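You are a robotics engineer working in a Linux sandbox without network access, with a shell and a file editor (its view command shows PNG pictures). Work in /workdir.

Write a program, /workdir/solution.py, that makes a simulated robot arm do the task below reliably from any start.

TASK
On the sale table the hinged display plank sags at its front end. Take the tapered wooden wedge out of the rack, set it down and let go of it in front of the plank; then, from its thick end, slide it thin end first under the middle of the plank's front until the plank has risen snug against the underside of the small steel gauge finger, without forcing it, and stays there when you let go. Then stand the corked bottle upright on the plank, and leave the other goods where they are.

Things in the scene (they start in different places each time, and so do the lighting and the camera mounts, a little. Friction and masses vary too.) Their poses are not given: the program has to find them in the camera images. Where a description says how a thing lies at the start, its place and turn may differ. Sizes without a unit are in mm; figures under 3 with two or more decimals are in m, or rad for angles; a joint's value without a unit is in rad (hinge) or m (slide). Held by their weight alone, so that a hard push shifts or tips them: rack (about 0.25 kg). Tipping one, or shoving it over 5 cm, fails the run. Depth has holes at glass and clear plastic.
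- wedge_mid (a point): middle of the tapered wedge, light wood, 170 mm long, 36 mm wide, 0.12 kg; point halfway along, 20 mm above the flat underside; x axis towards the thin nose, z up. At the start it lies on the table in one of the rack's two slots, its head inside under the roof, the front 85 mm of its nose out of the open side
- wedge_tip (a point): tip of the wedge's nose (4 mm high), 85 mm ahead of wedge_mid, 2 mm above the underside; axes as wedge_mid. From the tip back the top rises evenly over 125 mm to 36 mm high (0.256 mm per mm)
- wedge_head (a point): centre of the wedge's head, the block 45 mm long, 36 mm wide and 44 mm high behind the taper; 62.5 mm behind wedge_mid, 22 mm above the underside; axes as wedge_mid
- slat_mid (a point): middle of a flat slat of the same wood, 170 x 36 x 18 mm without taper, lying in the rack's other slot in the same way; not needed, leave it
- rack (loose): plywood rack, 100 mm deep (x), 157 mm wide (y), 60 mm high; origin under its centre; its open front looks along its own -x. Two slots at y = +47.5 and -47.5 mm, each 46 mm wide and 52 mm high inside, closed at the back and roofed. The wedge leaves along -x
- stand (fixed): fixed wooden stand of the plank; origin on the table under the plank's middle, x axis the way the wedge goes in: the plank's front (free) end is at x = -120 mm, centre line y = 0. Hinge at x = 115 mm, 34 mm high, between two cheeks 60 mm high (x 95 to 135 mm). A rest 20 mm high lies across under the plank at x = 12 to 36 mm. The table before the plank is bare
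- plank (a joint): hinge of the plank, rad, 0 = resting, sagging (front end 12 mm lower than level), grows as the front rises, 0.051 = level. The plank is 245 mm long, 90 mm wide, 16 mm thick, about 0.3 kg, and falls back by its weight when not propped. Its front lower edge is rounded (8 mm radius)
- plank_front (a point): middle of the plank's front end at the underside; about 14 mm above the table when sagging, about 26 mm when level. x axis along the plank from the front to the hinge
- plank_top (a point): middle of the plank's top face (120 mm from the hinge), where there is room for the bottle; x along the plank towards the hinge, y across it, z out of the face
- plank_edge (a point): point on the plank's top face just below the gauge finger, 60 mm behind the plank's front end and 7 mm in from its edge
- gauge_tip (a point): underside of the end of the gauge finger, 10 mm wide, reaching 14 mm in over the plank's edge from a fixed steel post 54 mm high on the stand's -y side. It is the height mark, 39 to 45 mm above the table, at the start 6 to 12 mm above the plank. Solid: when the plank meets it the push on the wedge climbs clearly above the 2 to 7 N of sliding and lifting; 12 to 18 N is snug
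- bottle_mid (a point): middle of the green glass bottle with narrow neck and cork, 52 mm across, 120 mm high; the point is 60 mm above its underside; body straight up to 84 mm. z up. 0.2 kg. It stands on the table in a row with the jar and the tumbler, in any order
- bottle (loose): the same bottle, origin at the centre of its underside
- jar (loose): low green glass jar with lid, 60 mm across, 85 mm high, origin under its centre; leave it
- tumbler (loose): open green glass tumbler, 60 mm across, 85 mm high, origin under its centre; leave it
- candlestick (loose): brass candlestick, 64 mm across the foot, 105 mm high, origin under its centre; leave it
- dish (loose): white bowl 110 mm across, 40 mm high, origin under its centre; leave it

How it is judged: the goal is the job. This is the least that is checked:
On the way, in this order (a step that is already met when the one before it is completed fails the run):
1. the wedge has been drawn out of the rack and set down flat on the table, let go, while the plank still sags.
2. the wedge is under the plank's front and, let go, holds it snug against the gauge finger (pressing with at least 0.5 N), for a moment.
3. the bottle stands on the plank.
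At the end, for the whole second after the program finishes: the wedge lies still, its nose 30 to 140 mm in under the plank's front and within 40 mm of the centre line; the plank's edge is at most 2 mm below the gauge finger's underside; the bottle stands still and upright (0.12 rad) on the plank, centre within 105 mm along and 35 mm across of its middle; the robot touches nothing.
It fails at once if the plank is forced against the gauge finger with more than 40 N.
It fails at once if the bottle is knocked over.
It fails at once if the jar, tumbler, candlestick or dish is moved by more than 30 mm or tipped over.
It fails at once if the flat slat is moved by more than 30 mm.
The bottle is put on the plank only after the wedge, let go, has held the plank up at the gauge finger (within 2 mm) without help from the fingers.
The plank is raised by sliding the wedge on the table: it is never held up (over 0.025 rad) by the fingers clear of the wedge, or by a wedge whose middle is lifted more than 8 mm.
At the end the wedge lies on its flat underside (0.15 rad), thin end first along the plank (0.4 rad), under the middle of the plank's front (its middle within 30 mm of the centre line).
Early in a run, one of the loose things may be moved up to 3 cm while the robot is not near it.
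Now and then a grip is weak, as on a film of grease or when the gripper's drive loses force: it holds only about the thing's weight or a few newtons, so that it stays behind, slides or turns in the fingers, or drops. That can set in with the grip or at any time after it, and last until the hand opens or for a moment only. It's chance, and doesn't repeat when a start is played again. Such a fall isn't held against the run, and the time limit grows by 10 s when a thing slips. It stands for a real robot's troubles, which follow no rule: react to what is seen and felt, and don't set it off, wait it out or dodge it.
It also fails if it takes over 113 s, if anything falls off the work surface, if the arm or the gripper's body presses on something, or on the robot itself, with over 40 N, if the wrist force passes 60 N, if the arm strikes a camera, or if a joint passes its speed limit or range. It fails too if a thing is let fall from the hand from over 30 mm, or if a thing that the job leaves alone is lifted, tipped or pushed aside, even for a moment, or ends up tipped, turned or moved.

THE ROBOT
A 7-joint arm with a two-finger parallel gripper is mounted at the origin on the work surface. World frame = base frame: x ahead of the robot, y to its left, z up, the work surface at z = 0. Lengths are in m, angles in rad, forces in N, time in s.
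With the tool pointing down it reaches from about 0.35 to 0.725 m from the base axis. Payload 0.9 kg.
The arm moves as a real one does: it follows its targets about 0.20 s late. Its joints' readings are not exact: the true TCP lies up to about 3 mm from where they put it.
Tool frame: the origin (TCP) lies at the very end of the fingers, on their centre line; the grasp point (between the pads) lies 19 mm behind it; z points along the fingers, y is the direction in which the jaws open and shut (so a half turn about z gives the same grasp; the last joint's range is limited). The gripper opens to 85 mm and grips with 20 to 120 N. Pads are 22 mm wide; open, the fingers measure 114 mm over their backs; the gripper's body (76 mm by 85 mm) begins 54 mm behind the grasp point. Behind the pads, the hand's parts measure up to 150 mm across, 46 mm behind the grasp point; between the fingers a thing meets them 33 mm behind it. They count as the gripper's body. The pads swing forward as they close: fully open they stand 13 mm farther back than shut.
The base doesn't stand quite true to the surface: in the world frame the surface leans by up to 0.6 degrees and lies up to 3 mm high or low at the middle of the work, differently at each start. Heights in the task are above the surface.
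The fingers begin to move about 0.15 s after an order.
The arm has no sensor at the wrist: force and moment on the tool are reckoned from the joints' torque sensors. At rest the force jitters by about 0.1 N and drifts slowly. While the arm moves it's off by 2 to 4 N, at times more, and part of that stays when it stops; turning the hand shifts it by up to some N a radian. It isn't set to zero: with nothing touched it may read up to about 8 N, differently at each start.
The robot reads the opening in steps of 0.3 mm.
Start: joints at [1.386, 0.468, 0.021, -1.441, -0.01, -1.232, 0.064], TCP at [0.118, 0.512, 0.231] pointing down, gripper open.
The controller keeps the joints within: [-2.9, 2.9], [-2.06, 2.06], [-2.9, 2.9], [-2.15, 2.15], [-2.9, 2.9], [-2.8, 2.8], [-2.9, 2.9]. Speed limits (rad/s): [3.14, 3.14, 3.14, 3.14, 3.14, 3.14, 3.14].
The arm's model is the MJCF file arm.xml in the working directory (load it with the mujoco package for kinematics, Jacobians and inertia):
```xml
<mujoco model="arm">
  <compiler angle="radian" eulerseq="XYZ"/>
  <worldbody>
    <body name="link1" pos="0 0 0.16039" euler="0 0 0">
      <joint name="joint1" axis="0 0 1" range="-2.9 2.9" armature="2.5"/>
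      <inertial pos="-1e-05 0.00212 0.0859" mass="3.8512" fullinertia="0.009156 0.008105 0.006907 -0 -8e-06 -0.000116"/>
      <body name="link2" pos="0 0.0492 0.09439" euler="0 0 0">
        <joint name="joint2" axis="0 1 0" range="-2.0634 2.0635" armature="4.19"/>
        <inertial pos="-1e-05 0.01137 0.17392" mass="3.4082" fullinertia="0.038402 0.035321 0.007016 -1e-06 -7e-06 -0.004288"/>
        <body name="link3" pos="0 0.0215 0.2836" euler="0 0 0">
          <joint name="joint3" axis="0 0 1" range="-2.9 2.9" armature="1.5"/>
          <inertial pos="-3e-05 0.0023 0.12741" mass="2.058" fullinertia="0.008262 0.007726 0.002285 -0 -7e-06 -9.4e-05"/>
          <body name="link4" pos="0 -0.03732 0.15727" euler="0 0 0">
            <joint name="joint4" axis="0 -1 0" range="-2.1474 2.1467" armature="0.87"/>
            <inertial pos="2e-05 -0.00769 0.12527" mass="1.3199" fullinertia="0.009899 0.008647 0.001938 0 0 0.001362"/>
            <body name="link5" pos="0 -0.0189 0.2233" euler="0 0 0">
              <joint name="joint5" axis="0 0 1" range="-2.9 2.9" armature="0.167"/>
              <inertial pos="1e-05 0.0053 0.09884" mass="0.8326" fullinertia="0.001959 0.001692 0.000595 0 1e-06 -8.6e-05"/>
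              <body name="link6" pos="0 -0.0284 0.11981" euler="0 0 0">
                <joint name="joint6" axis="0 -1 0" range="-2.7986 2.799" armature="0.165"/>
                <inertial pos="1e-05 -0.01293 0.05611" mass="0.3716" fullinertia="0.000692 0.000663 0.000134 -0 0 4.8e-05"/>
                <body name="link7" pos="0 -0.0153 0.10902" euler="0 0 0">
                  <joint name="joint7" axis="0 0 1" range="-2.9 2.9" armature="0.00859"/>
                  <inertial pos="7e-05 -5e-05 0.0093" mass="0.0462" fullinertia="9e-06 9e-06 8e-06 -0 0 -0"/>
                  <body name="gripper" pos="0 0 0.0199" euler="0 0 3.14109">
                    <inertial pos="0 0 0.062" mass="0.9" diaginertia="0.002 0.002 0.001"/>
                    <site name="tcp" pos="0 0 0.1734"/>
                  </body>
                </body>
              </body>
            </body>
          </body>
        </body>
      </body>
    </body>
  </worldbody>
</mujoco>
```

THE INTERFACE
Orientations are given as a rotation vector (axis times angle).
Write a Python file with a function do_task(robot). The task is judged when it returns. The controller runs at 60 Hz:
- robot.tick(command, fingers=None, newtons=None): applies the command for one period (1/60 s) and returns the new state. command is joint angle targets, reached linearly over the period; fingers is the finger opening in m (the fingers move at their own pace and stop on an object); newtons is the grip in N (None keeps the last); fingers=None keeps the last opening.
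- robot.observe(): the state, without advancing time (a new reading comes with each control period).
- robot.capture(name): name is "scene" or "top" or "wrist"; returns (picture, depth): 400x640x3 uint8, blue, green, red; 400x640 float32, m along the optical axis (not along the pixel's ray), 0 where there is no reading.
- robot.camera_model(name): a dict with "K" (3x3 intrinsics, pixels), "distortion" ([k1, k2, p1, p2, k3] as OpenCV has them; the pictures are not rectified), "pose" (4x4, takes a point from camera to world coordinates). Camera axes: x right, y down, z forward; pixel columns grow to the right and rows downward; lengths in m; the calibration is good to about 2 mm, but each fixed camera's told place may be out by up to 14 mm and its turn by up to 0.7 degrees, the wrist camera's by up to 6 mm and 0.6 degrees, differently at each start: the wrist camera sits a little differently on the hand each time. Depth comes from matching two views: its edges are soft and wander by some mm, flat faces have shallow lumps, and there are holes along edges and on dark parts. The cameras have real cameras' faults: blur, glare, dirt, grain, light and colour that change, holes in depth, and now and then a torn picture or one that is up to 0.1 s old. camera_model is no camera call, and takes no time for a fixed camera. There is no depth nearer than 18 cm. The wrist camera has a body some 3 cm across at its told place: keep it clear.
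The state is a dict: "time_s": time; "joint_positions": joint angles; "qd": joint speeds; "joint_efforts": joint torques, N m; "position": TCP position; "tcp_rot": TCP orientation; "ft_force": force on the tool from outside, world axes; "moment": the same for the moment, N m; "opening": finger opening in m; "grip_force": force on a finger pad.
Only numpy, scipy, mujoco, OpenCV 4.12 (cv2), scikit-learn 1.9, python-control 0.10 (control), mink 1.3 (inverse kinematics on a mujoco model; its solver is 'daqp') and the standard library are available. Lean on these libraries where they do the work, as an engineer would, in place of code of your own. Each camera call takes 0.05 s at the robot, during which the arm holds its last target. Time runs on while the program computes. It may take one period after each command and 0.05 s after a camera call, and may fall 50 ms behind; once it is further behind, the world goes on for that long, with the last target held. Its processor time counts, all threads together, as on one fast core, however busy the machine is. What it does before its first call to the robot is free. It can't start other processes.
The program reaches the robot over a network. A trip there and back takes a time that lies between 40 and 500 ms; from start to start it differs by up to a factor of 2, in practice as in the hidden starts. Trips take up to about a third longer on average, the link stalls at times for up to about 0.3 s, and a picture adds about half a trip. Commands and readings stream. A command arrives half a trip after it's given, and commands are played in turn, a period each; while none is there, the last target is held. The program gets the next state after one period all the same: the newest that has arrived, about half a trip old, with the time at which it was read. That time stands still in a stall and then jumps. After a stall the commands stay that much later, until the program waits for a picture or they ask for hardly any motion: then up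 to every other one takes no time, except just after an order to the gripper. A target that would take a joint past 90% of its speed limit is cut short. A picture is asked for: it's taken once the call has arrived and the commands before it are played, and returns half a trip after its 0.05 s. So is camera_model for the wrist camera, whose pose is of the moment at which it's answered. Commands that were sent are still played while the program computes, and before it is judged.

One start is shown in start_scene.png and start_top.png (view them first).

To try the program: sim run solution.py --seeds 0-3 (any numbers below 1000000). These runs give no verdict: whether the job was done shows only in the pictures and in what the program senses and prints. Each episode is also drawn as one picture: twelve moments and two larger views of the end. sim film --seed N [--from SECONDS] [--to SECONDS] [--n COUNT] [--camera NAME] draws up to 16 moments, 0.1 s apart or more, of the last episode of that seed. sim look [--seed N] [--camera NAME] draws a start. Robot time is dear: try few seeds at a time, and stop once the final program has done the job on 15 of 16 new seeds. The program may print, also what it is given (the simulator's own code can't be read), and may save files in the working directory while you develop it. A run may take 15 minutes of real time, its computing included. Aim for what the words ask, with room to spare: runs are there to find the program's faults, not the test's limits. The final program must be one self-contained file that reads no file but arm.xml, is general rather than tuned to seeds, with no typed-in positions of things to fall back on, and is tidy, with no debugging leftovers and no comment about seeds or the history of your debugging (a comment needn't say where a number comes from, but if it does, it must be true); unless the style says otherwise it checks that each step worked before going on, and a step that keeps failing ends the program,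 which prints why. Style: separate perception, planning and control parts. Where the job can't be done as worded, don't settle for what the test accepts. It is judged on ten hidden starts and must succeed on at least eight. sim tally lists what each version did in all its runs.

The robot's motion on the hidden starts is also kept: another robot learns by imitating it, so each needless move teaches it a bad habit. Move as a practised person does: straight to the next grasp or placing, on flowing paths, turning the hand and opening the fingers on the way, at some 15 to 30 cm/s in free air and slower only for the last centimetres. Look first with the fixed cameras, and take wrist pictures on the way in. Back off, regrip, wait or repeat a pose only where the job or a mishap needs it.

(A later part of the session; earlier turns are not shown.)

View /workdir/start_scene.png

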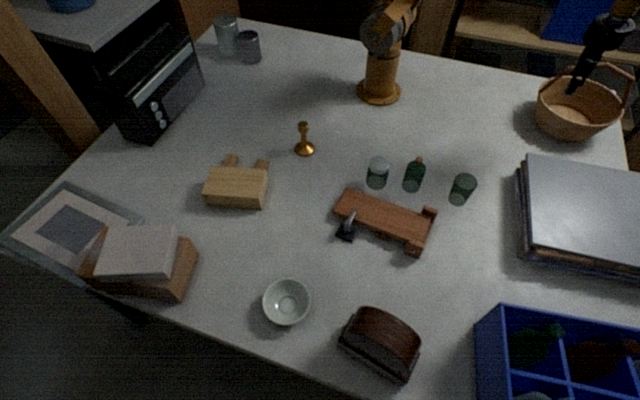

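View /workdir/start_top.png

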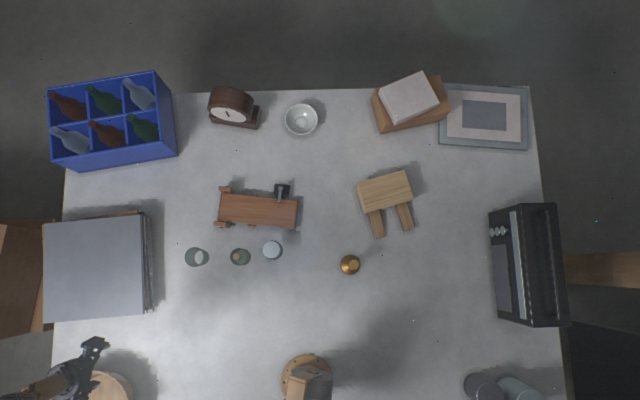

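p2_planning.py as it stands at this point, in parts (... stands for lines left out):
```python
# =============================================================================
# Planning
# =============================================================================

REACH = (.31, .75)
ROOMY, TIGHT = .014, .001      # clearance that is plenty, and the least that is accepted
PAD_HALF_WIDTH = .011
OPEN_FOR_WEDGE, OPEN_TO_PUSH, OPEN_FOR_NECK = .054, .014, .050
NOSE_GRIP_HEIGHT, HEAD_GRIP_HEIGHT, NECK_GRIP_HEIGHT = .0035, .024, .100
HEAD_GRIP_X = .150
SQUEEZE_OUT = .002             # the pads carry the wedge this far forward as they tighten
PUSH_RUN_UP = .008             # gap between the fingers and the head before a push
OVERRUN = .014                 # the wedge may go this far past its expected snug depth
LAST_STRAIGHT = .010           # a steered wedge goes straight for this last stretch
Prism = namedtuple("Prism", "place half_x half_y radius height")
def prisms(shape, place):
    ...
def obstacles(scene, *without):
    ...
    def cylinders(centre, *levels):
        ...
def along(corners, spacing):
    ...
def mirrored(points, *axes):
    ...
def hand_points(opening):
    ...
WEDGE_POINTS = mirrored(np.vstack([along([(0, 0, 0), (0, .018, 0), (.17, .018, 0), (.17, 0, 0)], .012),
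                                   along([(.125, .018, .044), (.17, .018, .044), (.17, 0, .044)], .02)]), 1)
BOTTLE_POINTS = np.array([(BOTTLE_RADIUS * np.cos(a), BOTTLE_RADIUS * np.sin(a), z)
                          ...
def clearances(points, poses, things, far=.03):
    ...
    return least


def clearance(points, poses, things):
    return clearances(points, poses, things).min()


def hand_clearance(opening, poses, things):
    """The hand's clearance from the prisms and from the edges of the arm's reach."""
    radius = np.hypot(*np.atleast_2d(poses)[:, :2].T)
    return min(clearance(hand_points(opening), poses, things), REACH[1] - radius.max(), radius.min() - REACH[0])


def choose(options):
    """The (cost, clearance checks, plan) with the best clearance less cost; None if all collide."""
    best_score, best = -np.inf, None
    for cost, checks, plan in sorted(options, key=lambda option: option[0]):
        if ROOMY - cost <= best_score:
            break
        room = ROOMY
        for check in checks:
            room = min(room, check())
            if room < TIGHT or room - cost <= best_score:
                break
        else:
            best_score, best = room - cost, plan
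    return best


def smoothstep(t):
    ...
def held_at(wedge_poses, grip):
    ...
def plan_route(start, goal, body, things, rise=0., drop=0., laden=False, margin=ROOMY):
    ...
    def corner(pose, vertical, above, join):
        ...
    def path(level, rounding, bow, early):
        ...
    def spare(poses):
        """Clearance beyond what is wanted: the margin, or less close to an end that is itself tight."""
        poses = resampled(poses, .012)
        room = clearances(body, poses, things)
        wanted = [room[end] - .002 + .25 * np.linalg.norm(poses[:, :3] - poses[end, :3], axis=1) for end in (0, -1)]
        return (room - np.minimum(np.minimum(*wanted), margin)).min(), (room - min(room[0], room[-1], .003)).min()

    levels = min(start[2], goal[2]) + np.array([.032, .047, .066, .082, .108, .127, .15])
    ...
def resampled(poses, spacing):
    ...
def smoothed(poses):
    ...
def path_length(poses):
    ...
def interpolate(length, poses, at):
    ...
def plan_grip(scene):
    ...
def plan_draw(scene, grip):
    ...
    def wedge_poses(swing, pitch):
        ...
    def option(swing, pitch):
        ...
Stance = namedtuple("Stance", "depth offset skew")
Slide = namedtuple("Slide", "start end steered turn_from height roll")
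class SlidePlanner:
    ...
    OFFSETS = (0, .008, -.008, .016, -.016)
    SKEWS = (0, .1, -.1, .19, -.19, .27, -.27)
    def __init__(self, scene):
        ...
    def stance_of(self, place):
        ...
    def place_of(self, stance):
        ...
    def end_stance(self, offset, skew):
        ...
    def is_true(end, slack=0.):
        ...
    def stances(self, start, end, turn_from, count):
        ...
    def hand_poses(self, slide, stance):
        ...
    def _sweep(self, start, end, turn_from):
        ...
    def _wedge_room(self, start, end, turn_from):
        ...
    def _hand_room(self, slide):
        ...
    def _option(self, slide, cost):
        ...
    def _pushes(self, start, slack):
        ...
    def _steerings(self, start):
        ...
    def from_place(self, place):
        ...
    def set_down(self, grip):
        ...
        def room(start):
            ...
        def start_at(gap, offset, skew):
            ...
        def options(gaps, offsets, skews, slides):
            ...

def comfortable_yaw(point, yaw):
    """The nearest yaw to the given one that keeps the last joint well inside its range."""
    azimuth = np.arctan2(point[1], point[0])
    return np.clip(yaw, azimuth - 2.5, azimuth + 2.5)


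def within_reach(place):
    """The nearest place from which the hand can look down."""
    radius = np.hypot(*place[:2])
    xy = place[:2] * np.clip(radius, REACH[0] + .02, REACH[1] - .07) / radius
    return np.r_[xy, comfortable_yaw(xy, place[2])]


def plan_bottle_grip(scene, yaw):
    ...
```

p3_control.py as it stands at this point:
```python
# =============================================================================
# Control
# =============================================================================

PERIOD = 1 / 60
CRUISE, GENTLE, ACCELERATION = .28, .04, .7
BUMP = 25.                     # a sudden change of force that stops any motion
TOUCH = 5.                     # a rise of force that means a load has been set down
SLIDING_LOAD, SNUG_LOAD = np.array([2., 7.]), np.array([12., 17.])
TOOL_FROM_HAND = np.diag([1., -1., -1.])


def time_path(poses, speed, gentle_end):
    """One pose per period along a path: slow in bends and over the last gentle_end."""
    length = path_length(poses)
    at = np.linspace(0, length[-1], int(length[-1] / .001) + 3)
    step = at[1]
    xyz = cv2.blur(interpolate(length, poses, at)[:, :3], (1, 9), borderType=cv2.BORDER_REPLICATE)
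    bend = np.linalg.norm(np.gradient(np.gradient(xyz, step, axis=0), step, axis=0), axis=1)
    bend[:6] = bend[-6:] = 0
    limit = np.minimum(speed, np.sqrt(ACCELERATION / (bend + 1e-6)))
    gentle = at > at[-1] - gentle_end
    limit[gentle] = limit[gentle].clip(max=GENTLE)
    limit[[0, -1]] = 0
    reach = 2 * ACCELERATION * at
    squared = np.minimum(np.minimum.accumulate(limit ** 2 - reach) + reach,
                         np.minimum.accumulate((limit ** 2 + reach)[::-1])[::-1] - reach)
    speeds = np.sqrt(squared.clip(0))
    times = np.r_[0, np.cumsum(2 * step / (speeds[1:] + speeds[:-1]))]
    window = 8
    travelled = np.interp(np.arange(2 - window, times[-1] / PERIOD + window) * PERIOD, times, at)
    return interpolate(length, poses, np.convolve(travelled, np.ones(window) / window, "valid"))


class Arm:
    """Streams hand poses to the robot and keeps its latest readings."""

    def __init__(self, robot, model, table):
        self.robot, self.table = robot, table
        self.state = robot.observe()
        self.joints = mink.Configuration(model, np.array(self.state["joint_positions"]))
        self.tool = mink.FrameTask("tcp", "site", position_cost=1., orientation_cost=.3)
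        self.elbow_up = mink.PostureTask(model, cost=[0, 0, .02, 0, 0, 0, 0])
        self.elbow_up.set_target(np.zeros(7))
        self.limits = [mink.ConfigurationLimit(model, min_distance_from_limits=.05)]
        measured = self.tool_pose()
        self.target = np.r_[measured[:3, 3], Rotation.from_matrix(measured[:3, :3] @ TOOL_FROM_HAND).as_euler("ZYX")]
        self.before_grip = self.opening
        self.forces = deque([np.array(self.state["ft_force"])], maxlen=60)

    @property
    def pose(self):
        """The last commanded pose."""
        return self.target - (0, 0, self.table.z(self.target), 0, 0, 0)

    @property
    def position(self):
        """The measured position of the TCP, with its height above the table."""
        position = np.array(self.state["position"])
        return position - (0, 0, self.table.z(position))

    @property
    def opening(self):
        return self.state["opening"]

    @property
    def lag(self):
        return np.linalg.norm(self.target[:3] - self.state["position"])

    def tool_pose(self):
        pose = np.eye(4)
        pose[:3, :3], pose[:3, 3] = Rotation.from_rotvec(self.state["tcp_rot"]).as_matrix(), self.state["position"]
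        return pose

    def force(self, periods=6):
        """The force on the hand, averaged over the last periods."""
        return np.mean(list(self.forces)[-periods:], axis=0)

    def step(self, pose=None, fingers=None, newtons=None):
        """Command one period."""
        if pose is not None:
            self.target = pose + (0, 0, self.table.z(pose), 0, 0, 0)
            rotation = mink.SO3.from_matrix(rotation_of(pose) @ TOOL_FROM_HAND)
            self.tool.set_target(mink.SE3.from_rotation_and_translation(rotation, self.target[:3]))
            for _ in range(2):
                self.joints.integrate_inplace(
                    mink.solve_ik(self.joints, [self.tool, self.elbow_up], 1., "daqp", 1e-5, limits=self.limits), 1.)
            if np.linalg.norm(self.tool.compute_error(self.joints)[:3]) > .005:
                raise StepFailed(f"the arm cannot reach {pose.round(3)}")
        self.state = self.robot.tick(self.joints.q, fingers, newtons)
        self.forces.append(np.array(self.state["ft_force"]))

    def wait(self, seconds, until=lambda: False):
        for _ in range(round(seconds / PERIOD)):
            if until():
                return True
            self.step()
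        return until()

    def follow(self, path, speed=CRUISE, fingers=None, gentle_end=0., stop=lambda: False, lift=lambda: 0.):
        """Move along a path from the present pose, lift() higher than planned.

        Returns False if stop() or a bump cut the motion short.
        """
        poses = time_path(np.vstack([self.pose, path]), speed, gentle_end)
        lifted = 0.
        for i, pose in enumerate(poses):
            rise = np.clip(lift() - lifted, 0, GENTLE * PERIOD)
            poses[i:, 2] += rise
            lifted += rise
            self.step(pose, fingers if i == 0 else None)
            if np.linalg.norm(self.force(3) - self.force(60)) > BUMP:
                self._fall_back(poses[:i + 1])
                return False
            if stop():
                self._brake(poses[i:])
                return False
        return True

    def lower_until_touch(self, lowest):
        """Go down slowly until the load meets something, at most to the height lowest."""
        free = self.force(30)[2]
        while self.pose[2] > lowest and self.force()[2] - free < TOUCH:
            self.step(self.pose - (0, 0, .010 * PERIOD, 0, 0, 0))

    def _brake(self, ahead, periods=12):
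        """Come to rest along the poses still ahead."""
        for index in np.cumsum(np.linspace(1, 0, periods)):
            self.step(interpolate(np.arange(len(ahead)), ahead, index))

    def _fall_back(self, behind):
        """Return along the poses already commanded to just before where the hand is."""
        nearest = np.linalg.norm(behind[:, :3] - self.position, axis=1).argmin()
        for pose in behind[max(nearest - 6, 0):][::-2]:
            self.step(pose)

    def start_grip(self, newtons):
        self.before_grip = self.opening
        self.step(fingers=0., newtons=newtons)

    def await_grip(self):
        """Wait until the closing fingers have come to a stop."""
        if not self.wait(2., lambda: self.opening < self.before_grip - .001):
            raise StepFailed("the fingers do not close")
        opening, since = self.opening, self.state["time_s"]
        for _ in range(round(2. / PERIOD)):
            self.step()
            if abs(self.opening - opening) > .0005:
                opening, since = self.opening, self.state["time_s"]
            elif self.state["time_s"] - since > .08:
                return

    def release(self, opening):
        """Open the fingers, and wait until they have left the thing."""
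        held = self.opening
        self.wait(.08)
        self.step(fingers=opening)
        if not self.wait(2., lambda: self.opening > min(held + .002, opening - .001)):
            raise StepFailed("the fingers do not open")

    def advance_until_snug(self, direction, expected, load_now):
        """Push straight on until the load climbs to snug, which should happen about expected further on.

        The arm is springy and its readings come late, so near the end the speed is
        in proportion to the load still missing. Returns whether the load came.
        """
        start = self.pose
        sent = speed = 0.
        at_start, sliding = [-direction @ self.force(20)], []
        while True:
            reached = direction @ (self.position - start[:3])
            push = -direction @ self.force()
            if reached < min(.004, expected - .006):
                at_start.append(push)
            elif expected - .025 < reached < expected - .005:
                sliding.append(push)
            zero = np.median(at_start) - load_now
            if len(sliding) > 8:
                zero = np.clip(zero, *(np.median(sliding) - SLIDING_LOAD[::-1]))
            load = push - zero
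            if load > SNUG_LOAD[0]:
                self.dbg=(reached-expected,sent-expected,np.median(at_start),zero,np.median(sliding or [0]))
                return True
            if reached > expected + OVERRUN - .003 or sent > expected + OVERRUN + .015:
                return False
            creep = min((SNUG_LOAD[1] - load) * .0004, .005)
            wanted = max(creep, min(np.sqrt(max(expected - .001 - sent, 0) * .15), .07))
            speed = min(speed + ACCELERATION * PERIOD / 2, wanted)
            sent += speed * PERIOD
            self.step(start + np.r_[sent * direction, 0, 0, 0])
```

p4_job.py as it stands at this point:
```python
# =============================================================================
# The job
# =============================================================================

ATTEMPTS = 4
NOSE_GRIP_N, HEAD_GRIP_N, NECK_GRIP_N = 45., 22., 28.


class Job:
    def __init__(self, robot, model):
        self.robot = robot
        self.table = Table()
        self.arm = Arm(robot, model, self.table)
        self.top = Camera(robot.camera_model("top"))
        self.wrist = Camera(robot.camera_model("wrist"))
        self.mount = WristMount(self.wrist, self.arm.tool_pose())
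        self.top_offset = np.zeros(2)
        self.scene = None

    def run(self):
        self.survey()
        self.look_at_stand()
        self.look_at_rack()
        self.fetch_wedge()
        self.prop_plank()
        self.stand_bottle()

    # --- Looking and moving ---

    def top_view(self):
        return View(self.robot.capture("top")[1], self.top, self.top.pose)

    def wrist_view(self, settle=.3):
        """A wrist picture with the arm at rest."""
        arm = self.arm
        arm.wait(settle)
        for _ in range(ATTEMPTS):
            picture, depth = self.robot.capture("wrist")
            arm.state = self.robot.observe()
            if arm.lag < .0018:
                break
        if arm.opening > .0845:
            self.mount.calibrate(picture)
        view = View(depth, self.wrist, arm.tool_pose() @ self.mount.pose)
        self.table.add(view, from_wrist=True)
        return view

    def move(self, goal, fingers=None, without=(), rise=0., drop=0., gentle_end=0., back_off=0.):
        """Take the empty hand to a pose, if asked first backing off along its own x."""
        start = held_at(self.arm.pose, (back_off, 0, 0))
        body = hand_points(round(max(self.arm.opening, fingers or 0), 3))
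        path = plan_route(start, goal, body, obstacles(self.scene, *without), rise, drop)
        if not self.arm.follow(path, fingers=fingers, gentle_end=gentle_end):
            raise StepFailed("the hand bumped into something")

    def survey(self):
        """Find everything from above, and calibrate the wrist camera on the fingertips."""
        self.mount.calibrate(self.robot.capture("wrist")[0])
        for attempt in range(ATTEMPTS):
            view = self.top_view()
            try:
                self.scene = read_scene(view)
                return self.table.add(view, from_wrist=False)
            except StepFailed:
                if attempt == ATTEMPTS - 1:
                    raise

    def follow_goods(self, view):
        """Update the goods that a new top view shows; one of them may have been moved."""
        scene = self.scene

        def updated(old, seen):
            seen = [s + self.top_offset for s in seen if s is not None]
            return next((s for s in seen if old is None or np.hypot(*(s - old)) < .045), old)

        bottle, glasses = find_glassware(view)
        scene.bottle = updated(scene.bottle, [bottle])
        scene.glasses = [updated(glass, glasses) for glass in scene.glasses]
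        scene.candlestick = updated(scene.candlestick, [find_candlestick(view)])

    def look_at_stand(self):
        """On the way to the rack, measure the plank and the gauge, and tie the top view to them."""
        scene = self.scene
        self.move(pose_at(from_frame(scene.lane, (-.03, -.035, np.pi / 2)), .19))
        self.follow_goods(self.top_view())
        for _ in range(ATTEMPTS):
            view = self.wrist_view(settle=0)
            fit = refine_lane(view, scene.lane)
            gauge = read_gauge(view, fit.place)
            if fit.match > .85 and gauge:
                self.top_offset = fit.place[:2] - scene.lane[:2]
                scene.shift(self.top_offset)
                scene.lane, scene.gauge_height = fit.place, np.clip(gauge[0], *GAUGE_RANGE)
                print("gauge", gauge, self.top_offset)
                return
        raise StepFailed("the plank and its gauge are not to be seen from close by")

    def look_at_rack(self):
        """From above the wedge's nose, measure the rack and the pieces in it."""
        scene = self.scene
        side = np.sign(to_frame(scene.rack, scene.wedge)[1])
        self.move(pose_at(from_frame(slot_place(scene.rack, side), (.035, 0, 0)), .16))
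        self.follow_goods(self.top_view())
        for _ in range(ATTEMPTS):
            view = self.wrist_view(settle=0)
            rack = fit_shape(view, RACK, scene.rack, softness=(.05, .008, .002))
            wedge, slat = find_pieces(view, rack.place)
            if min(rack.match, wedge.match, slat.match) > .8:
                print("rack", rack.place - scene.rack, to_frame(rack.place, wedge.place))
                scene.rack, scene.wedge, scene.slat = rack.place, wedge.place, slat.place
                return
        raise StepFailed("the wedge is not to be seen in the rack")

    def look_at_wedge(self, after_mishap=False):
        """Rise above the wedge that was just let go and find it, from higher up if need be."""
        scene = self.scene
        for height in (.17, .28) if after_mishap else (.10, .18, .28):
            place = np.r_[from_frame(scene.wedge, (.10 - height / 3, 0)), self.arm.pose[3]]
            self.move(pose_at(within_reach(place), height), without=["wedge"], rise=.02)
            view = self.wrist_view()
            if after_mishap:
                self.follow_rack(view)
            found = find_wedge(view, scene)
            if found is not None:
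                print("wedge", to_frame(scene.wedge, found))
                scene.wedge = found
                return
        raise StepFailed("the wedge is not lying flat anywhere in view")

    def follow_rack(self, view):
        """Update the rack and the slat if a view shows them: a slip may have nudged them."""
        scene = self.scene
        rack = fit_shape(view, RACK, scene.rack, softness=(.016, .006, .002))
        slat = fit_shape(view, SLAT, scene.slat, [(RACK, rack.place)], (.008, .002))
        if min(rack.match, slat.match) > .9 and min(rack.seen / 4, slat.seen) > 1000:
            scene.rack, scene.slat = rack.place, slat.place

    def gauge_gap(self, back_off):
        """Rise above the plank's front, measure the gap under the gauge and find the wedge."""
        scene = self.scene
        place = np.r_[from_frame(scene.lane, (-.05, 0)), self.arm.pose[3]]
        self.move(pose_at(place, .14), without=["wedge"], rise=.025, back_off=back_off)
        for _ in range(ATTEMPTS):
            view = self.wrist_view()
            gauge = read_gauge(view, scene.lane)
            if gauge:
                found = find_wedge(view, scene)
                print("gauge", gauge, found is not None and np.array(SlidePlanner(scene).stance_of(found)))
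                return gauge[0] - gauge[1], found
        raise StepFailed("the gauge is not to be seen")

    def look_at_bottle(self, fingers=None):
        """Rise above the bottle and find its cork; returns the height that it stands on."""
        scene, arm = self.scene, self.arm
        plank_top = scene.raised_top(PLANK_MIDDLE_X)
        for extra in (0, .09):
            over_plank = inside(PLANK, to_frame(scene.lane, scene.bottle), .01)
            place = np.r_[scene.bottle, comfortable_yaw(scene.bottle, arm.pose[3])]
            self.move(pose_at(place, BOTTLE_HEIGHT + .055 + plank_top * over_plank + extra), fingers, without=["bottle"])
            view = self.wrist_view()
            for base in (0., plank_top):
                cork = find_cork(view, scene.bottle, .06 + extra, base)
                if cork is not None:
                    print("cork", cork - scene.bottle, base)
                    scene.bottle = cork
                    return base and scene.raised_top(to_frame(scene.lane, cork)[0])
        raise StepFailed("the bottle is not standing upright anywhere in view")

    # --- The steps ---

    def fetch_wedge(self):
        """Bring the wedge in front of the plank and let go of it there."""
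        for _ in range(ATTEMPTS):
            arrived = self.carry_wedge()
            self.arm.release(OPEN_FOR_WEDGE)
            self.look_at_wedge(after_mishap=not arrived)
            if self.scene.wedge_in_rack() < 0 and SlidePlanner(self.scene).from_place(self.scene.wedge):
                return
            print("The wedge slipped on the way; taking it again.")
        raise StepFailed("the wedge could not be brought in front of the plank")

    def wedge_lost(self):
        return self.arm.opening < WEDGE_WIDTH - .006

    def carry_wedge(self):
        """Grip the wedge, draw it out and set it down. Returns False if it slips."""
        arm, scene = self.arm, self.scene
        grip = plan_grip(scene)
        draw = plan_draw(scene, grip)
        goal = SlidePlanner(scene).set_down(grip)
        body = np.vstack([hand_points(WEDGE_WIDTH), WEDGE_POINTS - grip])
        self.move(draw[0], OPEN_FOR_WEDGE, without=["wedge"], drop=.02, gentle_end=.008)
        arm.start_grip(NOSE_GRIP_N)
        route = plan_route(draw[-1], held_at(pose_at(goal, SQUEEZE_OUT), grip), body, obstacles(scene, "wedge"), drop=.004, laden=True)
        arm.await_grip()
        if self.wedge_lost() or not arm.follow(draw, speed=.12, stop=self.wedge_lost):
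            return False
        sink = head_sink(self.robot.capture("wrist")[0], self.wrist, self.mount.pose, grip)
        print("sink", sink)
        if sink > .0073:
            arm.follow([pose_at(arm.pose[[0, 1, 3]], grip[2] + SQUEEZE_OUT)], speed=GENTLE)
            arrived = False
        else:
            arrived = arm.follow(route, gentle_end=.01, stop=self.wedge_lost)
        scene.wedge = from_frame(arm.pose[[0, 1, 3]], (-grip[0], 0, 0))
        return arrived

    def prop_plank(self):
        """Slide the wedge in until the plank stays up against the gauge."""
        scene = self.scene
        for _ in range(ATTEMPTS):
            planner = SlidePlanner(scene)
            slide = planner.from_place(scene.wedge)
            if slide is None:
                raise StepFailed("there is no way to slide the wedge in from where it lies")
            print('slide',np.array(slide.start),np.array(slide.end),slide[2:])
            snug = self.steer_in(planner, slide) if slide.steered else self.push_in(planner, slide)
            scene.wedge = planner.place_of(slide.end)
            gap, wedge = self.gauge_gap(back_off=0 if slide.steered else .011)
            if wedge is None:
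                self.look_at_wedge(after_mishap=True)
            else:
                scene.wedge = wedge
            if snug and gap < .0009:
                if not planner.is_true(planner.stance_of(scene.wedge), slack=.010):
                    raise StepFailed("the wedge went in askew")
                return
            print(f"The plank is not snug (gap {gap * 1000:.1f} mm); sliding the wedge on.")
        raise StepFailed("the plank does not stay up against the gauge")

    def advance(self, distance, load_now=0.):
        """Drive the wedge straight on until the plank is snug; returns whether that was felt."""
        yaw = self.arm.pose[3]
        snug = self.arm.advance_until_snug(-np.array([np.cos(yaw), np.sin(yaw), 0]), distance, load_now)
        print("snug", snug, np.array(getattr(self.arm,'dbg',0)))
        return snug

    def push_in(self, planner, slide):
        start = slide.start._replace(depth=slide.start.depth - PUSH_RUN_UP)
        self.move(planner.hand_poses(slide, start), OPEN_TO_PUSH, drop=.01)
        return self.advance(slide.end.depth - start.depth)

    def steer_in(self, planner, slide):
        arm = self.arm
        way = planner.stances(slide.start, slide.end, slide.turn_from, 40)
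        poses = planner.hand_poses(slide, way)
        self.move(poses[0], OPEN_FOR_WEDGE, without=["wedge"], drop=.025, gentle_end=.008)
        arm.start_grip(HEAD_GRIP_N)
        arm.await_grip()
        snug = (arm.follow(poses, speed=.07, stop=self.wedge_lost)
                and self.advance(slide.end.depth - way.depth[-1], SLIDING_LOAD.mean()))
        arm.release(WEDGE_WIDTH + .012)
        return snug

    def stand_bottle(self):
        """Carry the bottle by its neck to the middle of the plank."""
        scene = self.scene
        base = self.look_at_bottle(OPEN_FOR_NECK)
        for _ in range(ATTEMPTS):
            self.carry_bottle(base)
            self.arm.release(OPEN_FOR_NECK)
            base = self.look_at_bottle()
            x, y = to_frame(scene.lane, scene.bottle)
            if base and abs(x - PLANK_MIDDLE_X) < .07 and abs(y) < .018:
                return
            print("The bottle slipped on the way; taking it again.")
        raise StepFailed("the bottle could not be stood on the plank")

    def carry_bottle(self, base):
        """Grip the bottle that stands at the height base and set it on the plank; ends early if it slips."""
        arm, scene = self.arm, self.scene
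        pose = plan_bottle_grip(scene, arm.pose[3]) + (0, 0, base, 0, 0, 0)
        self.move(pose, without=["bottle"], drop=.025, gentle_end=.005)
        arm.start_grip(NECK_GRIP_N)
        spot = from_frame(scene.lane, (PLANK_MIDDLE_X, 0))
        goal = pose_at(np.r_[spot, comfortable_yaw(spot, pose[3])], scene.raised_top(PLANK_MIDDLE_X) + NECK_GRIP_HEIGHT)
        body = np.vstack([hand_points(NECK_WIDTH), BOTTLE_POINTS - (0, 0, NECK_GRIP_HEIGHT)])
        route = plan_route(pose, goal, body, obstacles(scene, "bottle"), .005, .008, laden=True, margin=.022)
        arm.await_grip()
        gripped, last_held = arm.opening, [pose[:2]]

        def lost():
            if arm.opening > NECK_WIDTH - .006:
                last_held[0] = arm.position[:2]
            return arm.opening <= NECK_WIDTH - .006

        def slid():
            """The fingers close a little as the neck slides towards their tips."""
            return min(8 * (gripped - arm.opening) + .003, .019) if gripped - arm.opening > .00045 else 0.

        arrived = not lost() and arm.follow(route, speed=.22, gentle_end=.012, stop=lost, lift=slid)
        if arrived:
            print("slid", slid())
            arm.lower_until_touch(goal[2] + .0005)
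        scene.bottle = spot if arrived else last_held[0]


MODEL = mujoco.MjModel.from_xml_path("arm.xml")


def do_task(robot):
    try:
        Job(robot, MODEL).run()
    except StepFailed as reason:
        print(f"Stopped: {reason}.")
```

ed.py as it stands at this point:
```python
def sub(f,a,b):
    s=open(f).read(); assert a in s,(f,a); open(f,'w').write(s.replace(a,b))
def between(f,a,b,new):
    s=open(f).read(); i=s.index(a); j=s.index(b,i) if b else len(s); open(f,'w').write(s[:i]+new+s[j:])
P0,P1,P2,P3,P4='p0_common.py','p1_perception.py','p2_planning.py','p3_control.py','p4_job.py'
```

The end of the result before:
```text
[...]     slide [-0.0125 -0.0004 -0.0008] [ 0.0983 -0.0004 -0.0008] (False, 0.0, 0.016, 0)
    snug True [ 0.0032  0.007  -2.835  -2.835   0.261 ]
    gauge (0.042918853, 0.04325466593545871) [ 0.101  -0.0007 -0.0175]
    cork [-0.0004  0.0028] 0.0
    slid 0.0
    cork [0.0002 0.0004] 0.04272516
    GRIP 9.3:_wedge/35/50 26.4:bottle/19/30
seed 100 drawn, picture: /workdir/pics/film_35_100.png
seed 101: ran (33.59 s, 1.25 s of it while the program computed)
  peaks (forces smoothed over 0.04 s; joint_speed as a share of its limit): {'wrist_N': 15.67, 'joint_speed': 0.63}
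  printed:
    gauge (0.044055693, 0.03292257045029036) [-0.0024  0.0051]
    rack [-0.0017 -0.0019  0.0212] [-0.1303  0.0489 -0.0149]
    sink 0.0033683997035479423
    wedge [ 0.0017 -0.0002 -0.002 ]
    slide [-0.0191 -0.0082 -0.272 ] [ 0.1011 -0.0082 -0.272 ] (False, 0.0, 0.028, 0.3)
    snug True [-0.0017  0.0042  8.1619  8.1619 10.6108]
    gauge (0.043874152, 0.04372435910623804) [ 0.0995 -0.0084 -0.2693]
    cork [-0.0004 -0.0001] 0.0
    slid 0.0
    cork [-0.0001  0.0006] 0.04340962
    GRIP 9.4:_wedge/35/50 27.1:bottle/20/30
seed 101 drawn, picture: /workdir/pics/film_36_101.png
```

```bash
cd /workdir; cat > t9.py <<'E'
import mujoco,mink,numpy as np
from scipy.spatial.transform import Rotation as R
m=mujoco.MjModel.from_xml_path('arm.xml')
t=mink.FrameTask('tcp','site',1.,.3);p=mink.PostureTask(m,cost=[0,0,.02,0,0,0,0]);p.set_target(np.zeros(7));lim=[mink.ConfigurationLimit(m,min_distance_from_limits=.03)]
for z,roll in [(0,0),(.1,0),(.2,0),(.03,.5),(.03,-.5)]:
  o=[]
  for r in [.3,.33,.35,.37,.39,.41,.5,.55,.6,.7,.74,.76,.78]:
    c=mink.Configuration(m,np.array([0,.468,0,-1.44,0,-1.23,1.5]));Rm=R.from_euler('ZYX',[-1.57,0,roll]).as_matrix()
    t.set_target(mink.SE3.from_rotation_and_translation(mink.SO3.from_matrix(Rm@np.diag([1,-1,-1.])),np.array([r,0,z])))
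    for _ in range(200): c.integrate_inplace(mink.solve_ik(c,[t,p],1.,'daqp',1e-3,limits=lim),1.)
    w=np.linalg.norm(np.array([r,0,z])+Rm[:,2]*.3023-[0,0,.2548])
    o.append('%.2f w%.3f q4 %.2f q6 %.1f e%.0f'%(r,w,c.q[3],c.q[5],1e3*np.linalg.norm(t.compute_error(c))))
  print(z,roll,' | '.join(o))
E
python t9.py
```

```text
0 0 0.30 w0.304 q4 -2.12 q6 -0.7 e24 | 0.33 w0.333 q4 -2.12 q6 -0.5 e8 | 0.35 w0.353 q4 -2.12 q6 -0.4 e4 | 0.37 w0.373 q4 -2.12 q6 -0.4 e2 | 0.39 w0.393 q4 -2.12 q6 -0.4 e0 | 0.41 w0.413 q4 -2.06 q6 -0.5 e0 | 0.50 w0.502 q4 -1.77 q6 -0.6 e0 | 0.55 w0.552 q4 -1.60 q6 -0.7 e0 | 0.60 w0.602 q4 -1.41 q6 -0.8 e0 | 0.70 w0.702 q4 -0.94 q6 -1.1 e0 | 0.74 w0.742 q4 -0.67 q6 -1.3 e0 | 0.76 w0.761 q4 -0.49 q6 -1.4 e0 | 0.78 w0.781 q4 -0.18 q6 -1.5 e0
0.1 0 0.30 w0.334 q4 -2.12 q6 -0.7 e14 | 0.33 w0.361 q4 -2.12 q6 -0.7 e7 | 0.35 w0.380 q4 -2.12 q6 -0.7 e3 | 0.37 w0.398 q4 -2.11 q6 -0.7 e0 | 0.39 w0.417 q4 -2.05 q6 -0.7 e0 | 0.41 w0.436 q4 -1.99 q6 -0.7 e0 | 0.50 w0.521 q4 -1.71 q6 -0.9 e0 | 0.55 w0.569 q4 -1.53 q6 -0.9 e0 | 0.60 w0.618 q4 -1.34 q6 -1.0 e0 | 0.70 w0.715 q4 -0.85 q6 -1.3 e0 | 0.74 w0.755 q4 -0.56 q6 -1.5 e0 | 0.76 w0.774 q4 -0.33 q6 -1.6 e0 | 0.78 w0.794 q4 -0.00 q6 -1.7 e16
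0.2 0 0.30 w0.389 q4 -2.12 q6 -1.0 e2 | 0.33 w0.412 q4 -2.06 q6 -1.0 e0 | 0.35 w0.429 q4 -2.01 q6 -1.0 e0 | 0.37 w0.445 q4 -1.96 q6 -1.0 e0 | 0.39 w0.462 q4 -1.91 q6 -1.0 e0 | 0.41 w0.479 q4 -1.85 q6 -1.0 e0 | 0.50 w0.558 q4 -1.58 q6 -1.1 e0 | 0.55 w0.603 q4 -1.40 q6 -1.2 e0 | 0.60 w0.649 q4 -1.20 q6 -1.3 e0 | 0.70 w0.742 q4 -0.66 q6 -1.5 e0 | 0.74 w0.780 q4 -0.21 q6 -1.8 e0 | 0.76 w0.799 q4 -0.00 q6 -1.9 e26 | 0.78 w0.818 q4 -0.13 q6 -1.8 e53
0.03 0.5 0.30 w0.160 q4 -2.12 q6 -1.0 e251 | 0.33 w0.189 q4 -2.12 q6 -1.0 e202 | 0.35 w0.209 q4 -2.12 q6 -1.0 e169 | 0.37 w0.229 q4 -2.12 q6 -0.9 e136 | 0.39 w0.248 q4 -2.12 q6 -0.8 e103 | 0.41 w0.268 q4 -2.12 q6 -0.8 e72 | 0.50 w0.357 q4 -2.12 q6 0.1 e11 | 0.55 w0.407 q4 -2.02 q6 0.0 e0 | 0.60 w0.457 q4 -1.91 q6 -0.0 e1 | 0.70 w0.557 q4 -1.60 q6 -0.2 e0 | 0.74 w0.596 q4 -1.44 q6 -0.3 e0 | 0.76 w0.616 q4 -1.36 q6 -0.4 e0 | 0.78 w0.636 q4 -1.27 q6 -0.4 e0
0.03 -0.5 0.30 w0.447 q4 -1.95 q6 -1.0 e0 | 0.33 w0.477 q4 -1.85 q6 -1.1 e0 | 0.35 w0.497 q4 -1.79 q6 -1.1 e0 | 0.37 w0.517 q4 -1.72 q6 -1.1 e0 | 0.39 w0.536 q4 -1.65 q6 -1.2 e0 | 0.41 w0.556 q4 -1.58 q6 -1.2 e0 | 0.50 w0.646 q4 -1.21 q6 -1.4 e0 | 0.55 w0.696 q4 -0.96 q6 -1.6 e0 | 0.60 w0.746 q4 -0.63 q6 -1.8 e0 | 0.70 w0.846 q4 0.26 q6 -2.2 e110 | 0.74 w0.886 q4 0.54 q6 -2.4 e207 | 0.76 w0.906 q4 0.65 q6 -2.4 e249 | 0.78 w0.926 q4 0.29 q6 -2.2 e176
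```

```bash
cd /workdir; python - <<'E'
from ed import *
sub(P2,"REACH = (.31, .75)\n","""SHOULDER_HEIGHT, UPPER_ARM, FOREARM, WRIST_TO_TCP = .2548, .4409, .3431, .3023
REACH = (.383, .780)           # least and greatest distance from the shoulder to the wrist
""")
between(P2,'def hand_clearance','def choose','''def arm_span(poses):
    """Distance from the shoulder to the wrist for hand poses."""
    poses = np.atleast_2d(poses)
    return np.linalg.norm(poses[:, :3] + WRIST_TO_TCP * rotation_of(poses)[:, :, 2] - (0, 0, SHOULDER_HEIGHT), axis=1)


def spare_reach(poses):
    span = arm_span(poses)
    return np.minimum(span - REACH[0], REACH[1] - span)


def hand_clearance(opening, poses, things):
    """The hand's clearance from the prisms and from the edges of the arm's reach."""
    return min(clearance(hand_points(opening), poses, things), spare_reach(poses).min())


''')
sub(P2,"""        room = clearances(body, poses, things)
""","""        room = clearances(body, poses, things)
        reach = spare_reach(poses)
        if reach.min() < min(reach[0], reach[-1], .006) - .002:
            return -np.inf, -np.inf
""")
between(P2,'def within_reach','\x00' and None,'''def look_pose(point, yaw, height):
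    """The nearest pose from which the hand can look straight down on a point."""
    above_shoulder = height + WRIST_TO_TCP - SHOULDER_HEIGHT
    least, most = np.sqrt((np.array(REACH) + (.015, -.025)) ** 2 - above_shoulder ** 2)
    radius = np.hypot(*point[:2])
    xy = point[:2] * np.clip(radius, least, most) / radius
    return pose_at(np.r_[xy, comfortable_yaw(xy, yaw)], height)


def plan_neck_pose(scene, point, base, yaw, pitches):
    """The hand's pose at the neck of a bottle at a point, turned from yaw and pitched as little as needed."""
    things = obstacles(scene, "bottle")
    poses = [pose_at(np.r_[point, comfortable_yaw(point, yaw + turn)], base + NECK_GRIP_HEIGHT + .005 * abs(pitch), pitch)
             for turn in (0, .4, -.4, .8, -.8, 1.3, -1.3, 1.9, -1.9) for pitch in pitches]
    pose = choose((.002 * abs(pose[3] - yaw) + .02 * abs(pose[4]),
                   [functools.partial(hand_clearance, OPEN_FOR_NECK, pose, things)], pose) for pose in poses)
    if pose is None:
        raise StepFailed("the hand cannot get at the bottle's neck")
    return pose


''')
sub(P3,"""    limit = np.minimum(speed, np.sqrt(ACCELERATION / (bend + 1e-6)))
""","""    span = arm_span(interpolate(length, poses, at))
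    elbow = np.arccos(np.clip((span ** 2 - UPPER_ARM ** 2 - FOREARM ** 2) / (2 * UPPER_ARM * FOREARM), -1, 1))
    limit = np.minimum(np.sqrt(ACCELERATION / (bend + 1e-6)), ELBOW_SPEED / (np.abs(np.gradient(elbow, step)) + 1e-6))
    limit = limit.clip(max=speed)
""")
sub(P3,"CRUISE, GENTLE, ACCELERATION = .28, .04, .7","CRUISE, GENTLE, ACCELERATION, ELBOW_SPEED = .28, .04, .7, 1.6")
sub(P3,"cost=[0, 0, .02, 0, 0, 0, 0]","cost=[0, 0, .01, 0, .01, 0, 0]")
sub(P3,'"daqp", 1e-5','"daqp", 1e-6')
sub(P3,"min_distance_from_limits=.05","min_distance_from_limits=.03")
sub(P3,"elbow_up","posture")
sub(P4,"self.move(pose_at(from_frame(scene.lane, (-.03, -.035, np.pi / 2)), .19))","self.move(look_pose(from_frame(scene.lane, (-.03, -.035)), scene.lane[2] + np.pi / 2, .19))")
sub(P4,"self.move(pose_at(from_frame(slot_place(scene.rack, side), (.035, 0, 0)), .16))","self.move(look_pose(from_frame(slot_place(scene.rack, side), (.035, 0)), scene.rack[2], .16))")
sub(P4,'''            place = np.r_[from_frame(scene.wedge, (.10 - height / 3, 0)), self.arm.pose[3]]
            self.move(pose_at(within_reach(place), height), without''','''            pose = look_pose(from_frame(scene.wedge, (.12 - height / 3, 0)), self.arm.pose[3], height)
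            self.move(pose, without''')
sub(P4,'''        place = np.r_[from_frame(scene.lane, (-.05, 0)), self.arm.pose[3]]
        self.move(pose_at(place, .14), without''','''        pose = look_pose(from_frame(scene.lane, (-.05, 0)), self.arm.pose[3], .14)
        self.move(pose, without''')
sub(P4,'''            place = np.r_[scene.bottle, comfortable_yaw(scene.bottle, arm.pose[3])]
            self.move(pose_at(place, BOTTLE_HEIGHT + .055 + plank_top * over_plank + extra), fingers, without=["bottle"])
''','''            pose = look_pose(scene.bottle, arm.pose[3], BOTTLE_HEIGHT + .055 + plank_top * over_plank + extra)
            self.move(pose, fingers, without=["bottle"], rise=.02 * (arm.pose[2] < pose[2] - .05))
''')
between(P4,"        pose = plan_bottle_grip(","        route = plan_route(pose",'''        spot = from_frame(scene.lane, (PLANK_MIDDLE_X, 0))
        pose = plan_neck_pose(scene, scene.bottle, base, arm.pose[3], (0, .15, .3))
        goal = plan_neck_pose(scene, spot, scene.raised_top(PLANK_MIDDLE_X), pose[3], (pose[4],))
        self.move(pose, without=["bottle"], drop=.025, gentle_end=.005)
        arm.start_grip(NECK_GRIP_N)
        hanging = (BOTTLE_POINTS - (0, 0, pose[2] - base)) @ rotation_of(pose * (0, 0, 0, 0, 1, 0))
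        body = np.vstack([hand_points(NECK_WIDTH), hanging])
''')
E
cat > dry.py <<'E'
"""Kinematic dry run of the planners and IK on random layouts (no simulator)."""
import sys,time,pickle,traceback
src=''.join(open(f).read() for f in ['p0_common.py','p1_perception.py','p2_planning.py','p3_control.py','p4_job.py'])
import builtins
exec(src)
np.set_printoptions(precision=3,suppress=True,linewidth=170)
CL=pickle.load(open('data/r100.pkl','rb'))['scene']['clutter']
def layout(r):
    while True:
        lane=np.array([r.uniform(.49,.66),r.uniform(-.05,.19),-np.pi/2+r.uniform(-.21,.21)])
        rad,az=r.uniform(.555,.72),r.uniform(-.76,-.25); rack=np.array([rad*np.cos(az),rad*np.sin(az),np.clip(az*.6+r.uniform(-.3,.65),-.66,.55)])
        side=r.choice([-1,1]); g=[np.array([r.uniform(.29,.52),r.uniform(.03,.42)]) for _ in range(3)]
        sc=Scene(lane,rack,slot_place(rack,side),slot_place(rack,-side),g[0],g[1:],np.array([r.uniform(.3,.42),r.uniform(-.22,-.11)]),CL,r.uniform(.039,.044))
        ring=BOTTLE_POINTS[::2]*1.2; P=lambda p:pose_at(np.r_[p,0],0)
        if min(np.hypot(*(a-b)) for a,b in itertools.combinations(g,2))<.075 or np.hypot(*g[0])<.35: continue
        if min(clearance(ring,P(p),obstacles(sc,'bottle','glasses','clutter')) for p in g)<.015: continue
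        if clearance(ring,P(sc.candlestick),obstacles(sc,'candlestick','clutter'))<.022: continue
        if any(np.hypot(*np.maximum(abs(to_frame(lane,p)-(.09,0))-(.09,0),0))<.047 for p in g): continue
        pts=along([(0,.045,0),(0,-.045,0)],.01)
        if clearances(pts,pose_at(lane,0),obstacles(sc,'plank','stand','glasses','bottle','clutter'),.1)[0]<.075: continue
        return sc
class Fake:
    def __init__(s): s.q=np.array([1.386,.468,.021,-1.441,-.01,-1.232,.064]);s.d=mujoco.MjData(MODEL);s.t=0;s.o=.0855;s.vmax=np.zeros(7);s.qmax=np.zeros(7);s.held=.036;s.trace=[]
    def observe(s):
        s.d.qpos[:]=s.q;mujoco.mj_kinematics(MODEL,s.d)
        return dict(time_s=s.t,joint_positions=s.q,position=s.d.site_xpos[0].copy(),tcp_rot=Rotation.from_matrix(s.d.site_xmat[0].reshape(3,3)).as_rotvec(),ft_force=np.zeros(3),opening=s.o)
    def tick(s,q,f,n):
        s.vmax=np.maximum(s.vmax,abs(q-s.q)*60);s.q=q.copy();s.qmax=np.maximum(s.qmax,abs(q));s.t+=1/60
        if f is not None: s.o=f or s.held
        return s.observe()
    def capture(s,n): return None,None
head_sink=lambda *a:0
class Dry(Job):
    def __init__(s,r,sc): s.robot=r;s.table=Table();s.arm=Arm(r,MODEL,s.table);s.scene=sc;s.wrist=None;s.mount=namedtuple('M','pose')(0);s.info=[]
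    def survey(s): pass
    def top_view(s): pass
    def follow_goods(s,v): pass
    def wrist_view(s,settle=0): pass
    def advance(s,d,l=0):
        s.arm.follow([held_at(s.arm.pose*(1,1,1,1,1,0),(-d,0,0))+(0,0,0,0,0,s.arm.pose[5])],speed=.07);s.robot.held=.02;return True
def print(*a):
    if a[0]=='slide': job.info.append(a[1:])
refine_lane=lambda v,l:Fit(l,1,1); read_gauge=lambda v,l:(job.scene.gauge_height,)*2; fit_shape=lambda v,s,g,**k:Fit(g,1,1)
find_pieces=lambda v,r:(Fit(job.scene.wedge,1,1),Fit(job.scene.slat,1,1)); find_wedge=lambda v,s:s.wedge+np.random.normal(0,1,3)*(.0012,.0012,.007)
find_cork=lambda v,n,r,b:n if bool(b)==bool(inside(PLANK,to_frame(job.scene.lane,n))) else None
for seed in range(*map(int,sys.argv[1:3])):
    np.random.seed(seed);sc=layout(np.random.default_rng(seed));w0=sc.wedge.copy();r=Fake();job=Dry(r,sc);t0=time.process_time()
    try: job.run();res='ok'
    except StepFailed as e: res='FAIL '+str(e)+' @'+'/'.join(f.name for f in traceback.extract_tb(e.__traceback__)[2:])
    if res!='ok' or r.vmax.max()>2.5 or r.qmax[6]>2.8 or len(sys.argv)>3:
        builtins.print(seed,res,round(r.t,1),'v',r.vmax.max().round(1),r.vmax.argmax(),'q7',r.qmax[6].round(2),'rack',to_frame(sc.lane,sc.rack),'lane',sc.lane,'candle',to_frame(w0,sc.candlestick),[to_frame(sc.lane,g) for g in [sc.bottle]+sc.glasses if to_frame(sc.lane,g)[0]>-.03],job.info)
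E
export OMP_NUM_THREADS=1; time (for i in 0 1 2 3; do python dry.py $((i*40)) $((i*40+40)) > d$i.txt 2>&1 & done; wait); cat d?.txt
```

```text
7 FAIL there is no room to draw the wedge out of the rack @fetch_wedge/carry_wedge/plan_draw 5.5 v 1.3 2 q7 0.26 rack [ 0.57  -0.117  0.982] lane [ 0.659  0.14  -1.519] candle [-0.172  0.18 ] [array([ 0.081, -0.233])] []
23 FAIL there is no room to draw the wedge out of the rack @fetch_wedge/carry_wedge/plan_draw 5.5 v 1.3 2 q7 0.73 rack [ 0.571 -0.116  1.39 ] lane [ 0.582  0.114 -1.518] candle [-0.026  0.356] [array([ 0.075, -0.08 ]), array([-0.02, -0.1 ])] []
76 FAIL there is no room to draw the wedge out of the rack @fetch_wedge/carry_wedge/plan_draw 5.6 v 1.3 2 q7 0.36 rack [ 0.62  -0.168  1.056] lane [ 0.627  0.187 -1.494] candle [-0.132  0.208] [array([ 0.06, -0.12]), array([ 0.063, -0.262]), array([ 0.005, -0.325])] []
90 FAIL there is no room to draw the wedge out of the rack @fetch_wedge/carry_wedge/plan_draw 5.6 v 1.3 2 q7 0.95 rack [ 0.388 -0.208  1.613] lane [ 0.653 -0.024 -1.529] candle [0.021 0.313] [] []
97 FAIL there is no room to draw the wedge out of the rack @fetch_wedge/carry_wedge/plan_draw 5.2 v 1.3 2 q7 0.99 rack [ 0.387 -0.088  1.563] lane [ 0.527 -0.032 -1.389] candle [0.045 0.369] [] []
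101 FAIL there is no room to set the wedge down in front of the plank @fetch_wedge/carry_wedge/set_down 4.1 v 1.3 2 q7 0.15 rack [0.166 0.018 1.517] lane [ 0.609 -0.007 -1.542] candle [-0.178 -0.028] [] []
106 FAIL there is no room to draw the wedge out of the rack @fetch_wedge/carry_wedge/plan_draw 5.4 v 1.3 2 q7 0.31 rack [ 0.495 -0.12   1.068] lane [ 0.611  0.046 -1.563] candle [-0.06   0.221] [array([-0.022, -0.225]), array([ 0.012, -0.302])] []
108 FAIL there is no room to draw the wedge out of the rack @fetch_wedge/carry_wedge/plan_draw 5.2 v 1.3 2 q7 0.66 rack [ 0.46  -0.068  1.32 ] lane [ 0.549  0.003 -1.483] candle [-0.065  0.291] [] []
134 FAIL there is no room to draw the wedge out of the rack @fetch_wedge/carry_wedge/plan_draw 5.5 v 1.3 2 q7 0.81 rack [ 0.458 -0.101  1.646] lane [ 0.655  0.071 -1.552] candle [-0.063  0.32 ] [array([ 0.021, -0.283])] []
137 FAIL there is no room to draw the wedge out of the rack @fetch_wedge/carry_wedge/plan_draw 5.7 v 1.3 2 q7 0.73 rack [ 0.588 -0.164  1.406] lane [ 0.647  0.135 -1.513] candle [-0.098  0.274] [] []
143 FAIL there is no room to draw the wedge out of the rack @fetch_wedge/carry_wedge/plan_draw 5.3 v 1.3 2 q7 0.6 rack [ 0.438 -0.029  1.488] lane [ 0.606  0.033 -1.608] candle [-0.08   0.288] [array([ 0.014, -0.305])] []
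149 FAIL there is no room to draw the wedge out of the rack @fetch_wedge/carry_wedge/plan_draw 4.5 v 1.3 2 q7 0.34 rack [ 0.274 -0.106  1.519] lane [ 0.607  0.014 -1.59 ] candle [0.045 0.079] [] []
151 FAIL there is no room to draw the wedge out of the rack @fetch_wedge/carry_wedge/plan_draw 5.1 v 1.3 2 q7 0.64 rack [0.497 0.131 1.569] lane [ 0.494  0.078 -1.667] candle [-0.072  0.335] [array([ 0.048, -0.102])] []
157 FAIL there is no room to draw the wedge out of the rack @fetch_wedge/carry_wedge/plan_draw 5.7 v 1.3 2 q7 0.56 rack [0.61  0.022 1.525] lane [ 0.636  0.138 -1.775] candle [-0.124  0.259] [array([ 0.003, -0.231]), array([ 0.039, -0.334])] []
159 FAIL there is no room to draw the wedge out of the rack @fetch_wedge/carry_wedge/plan_draw 4.5 v 1.3 2 q7 0.51 rack [ 0.343 -0.095  1.728] lane [ 0.614  0.176 -1.483] candle [-0.069  0.01 ] [array([ 0.032, -0.274])] []

real	0m46.576s
user	2m59.235s
sys	0m0.365s
```

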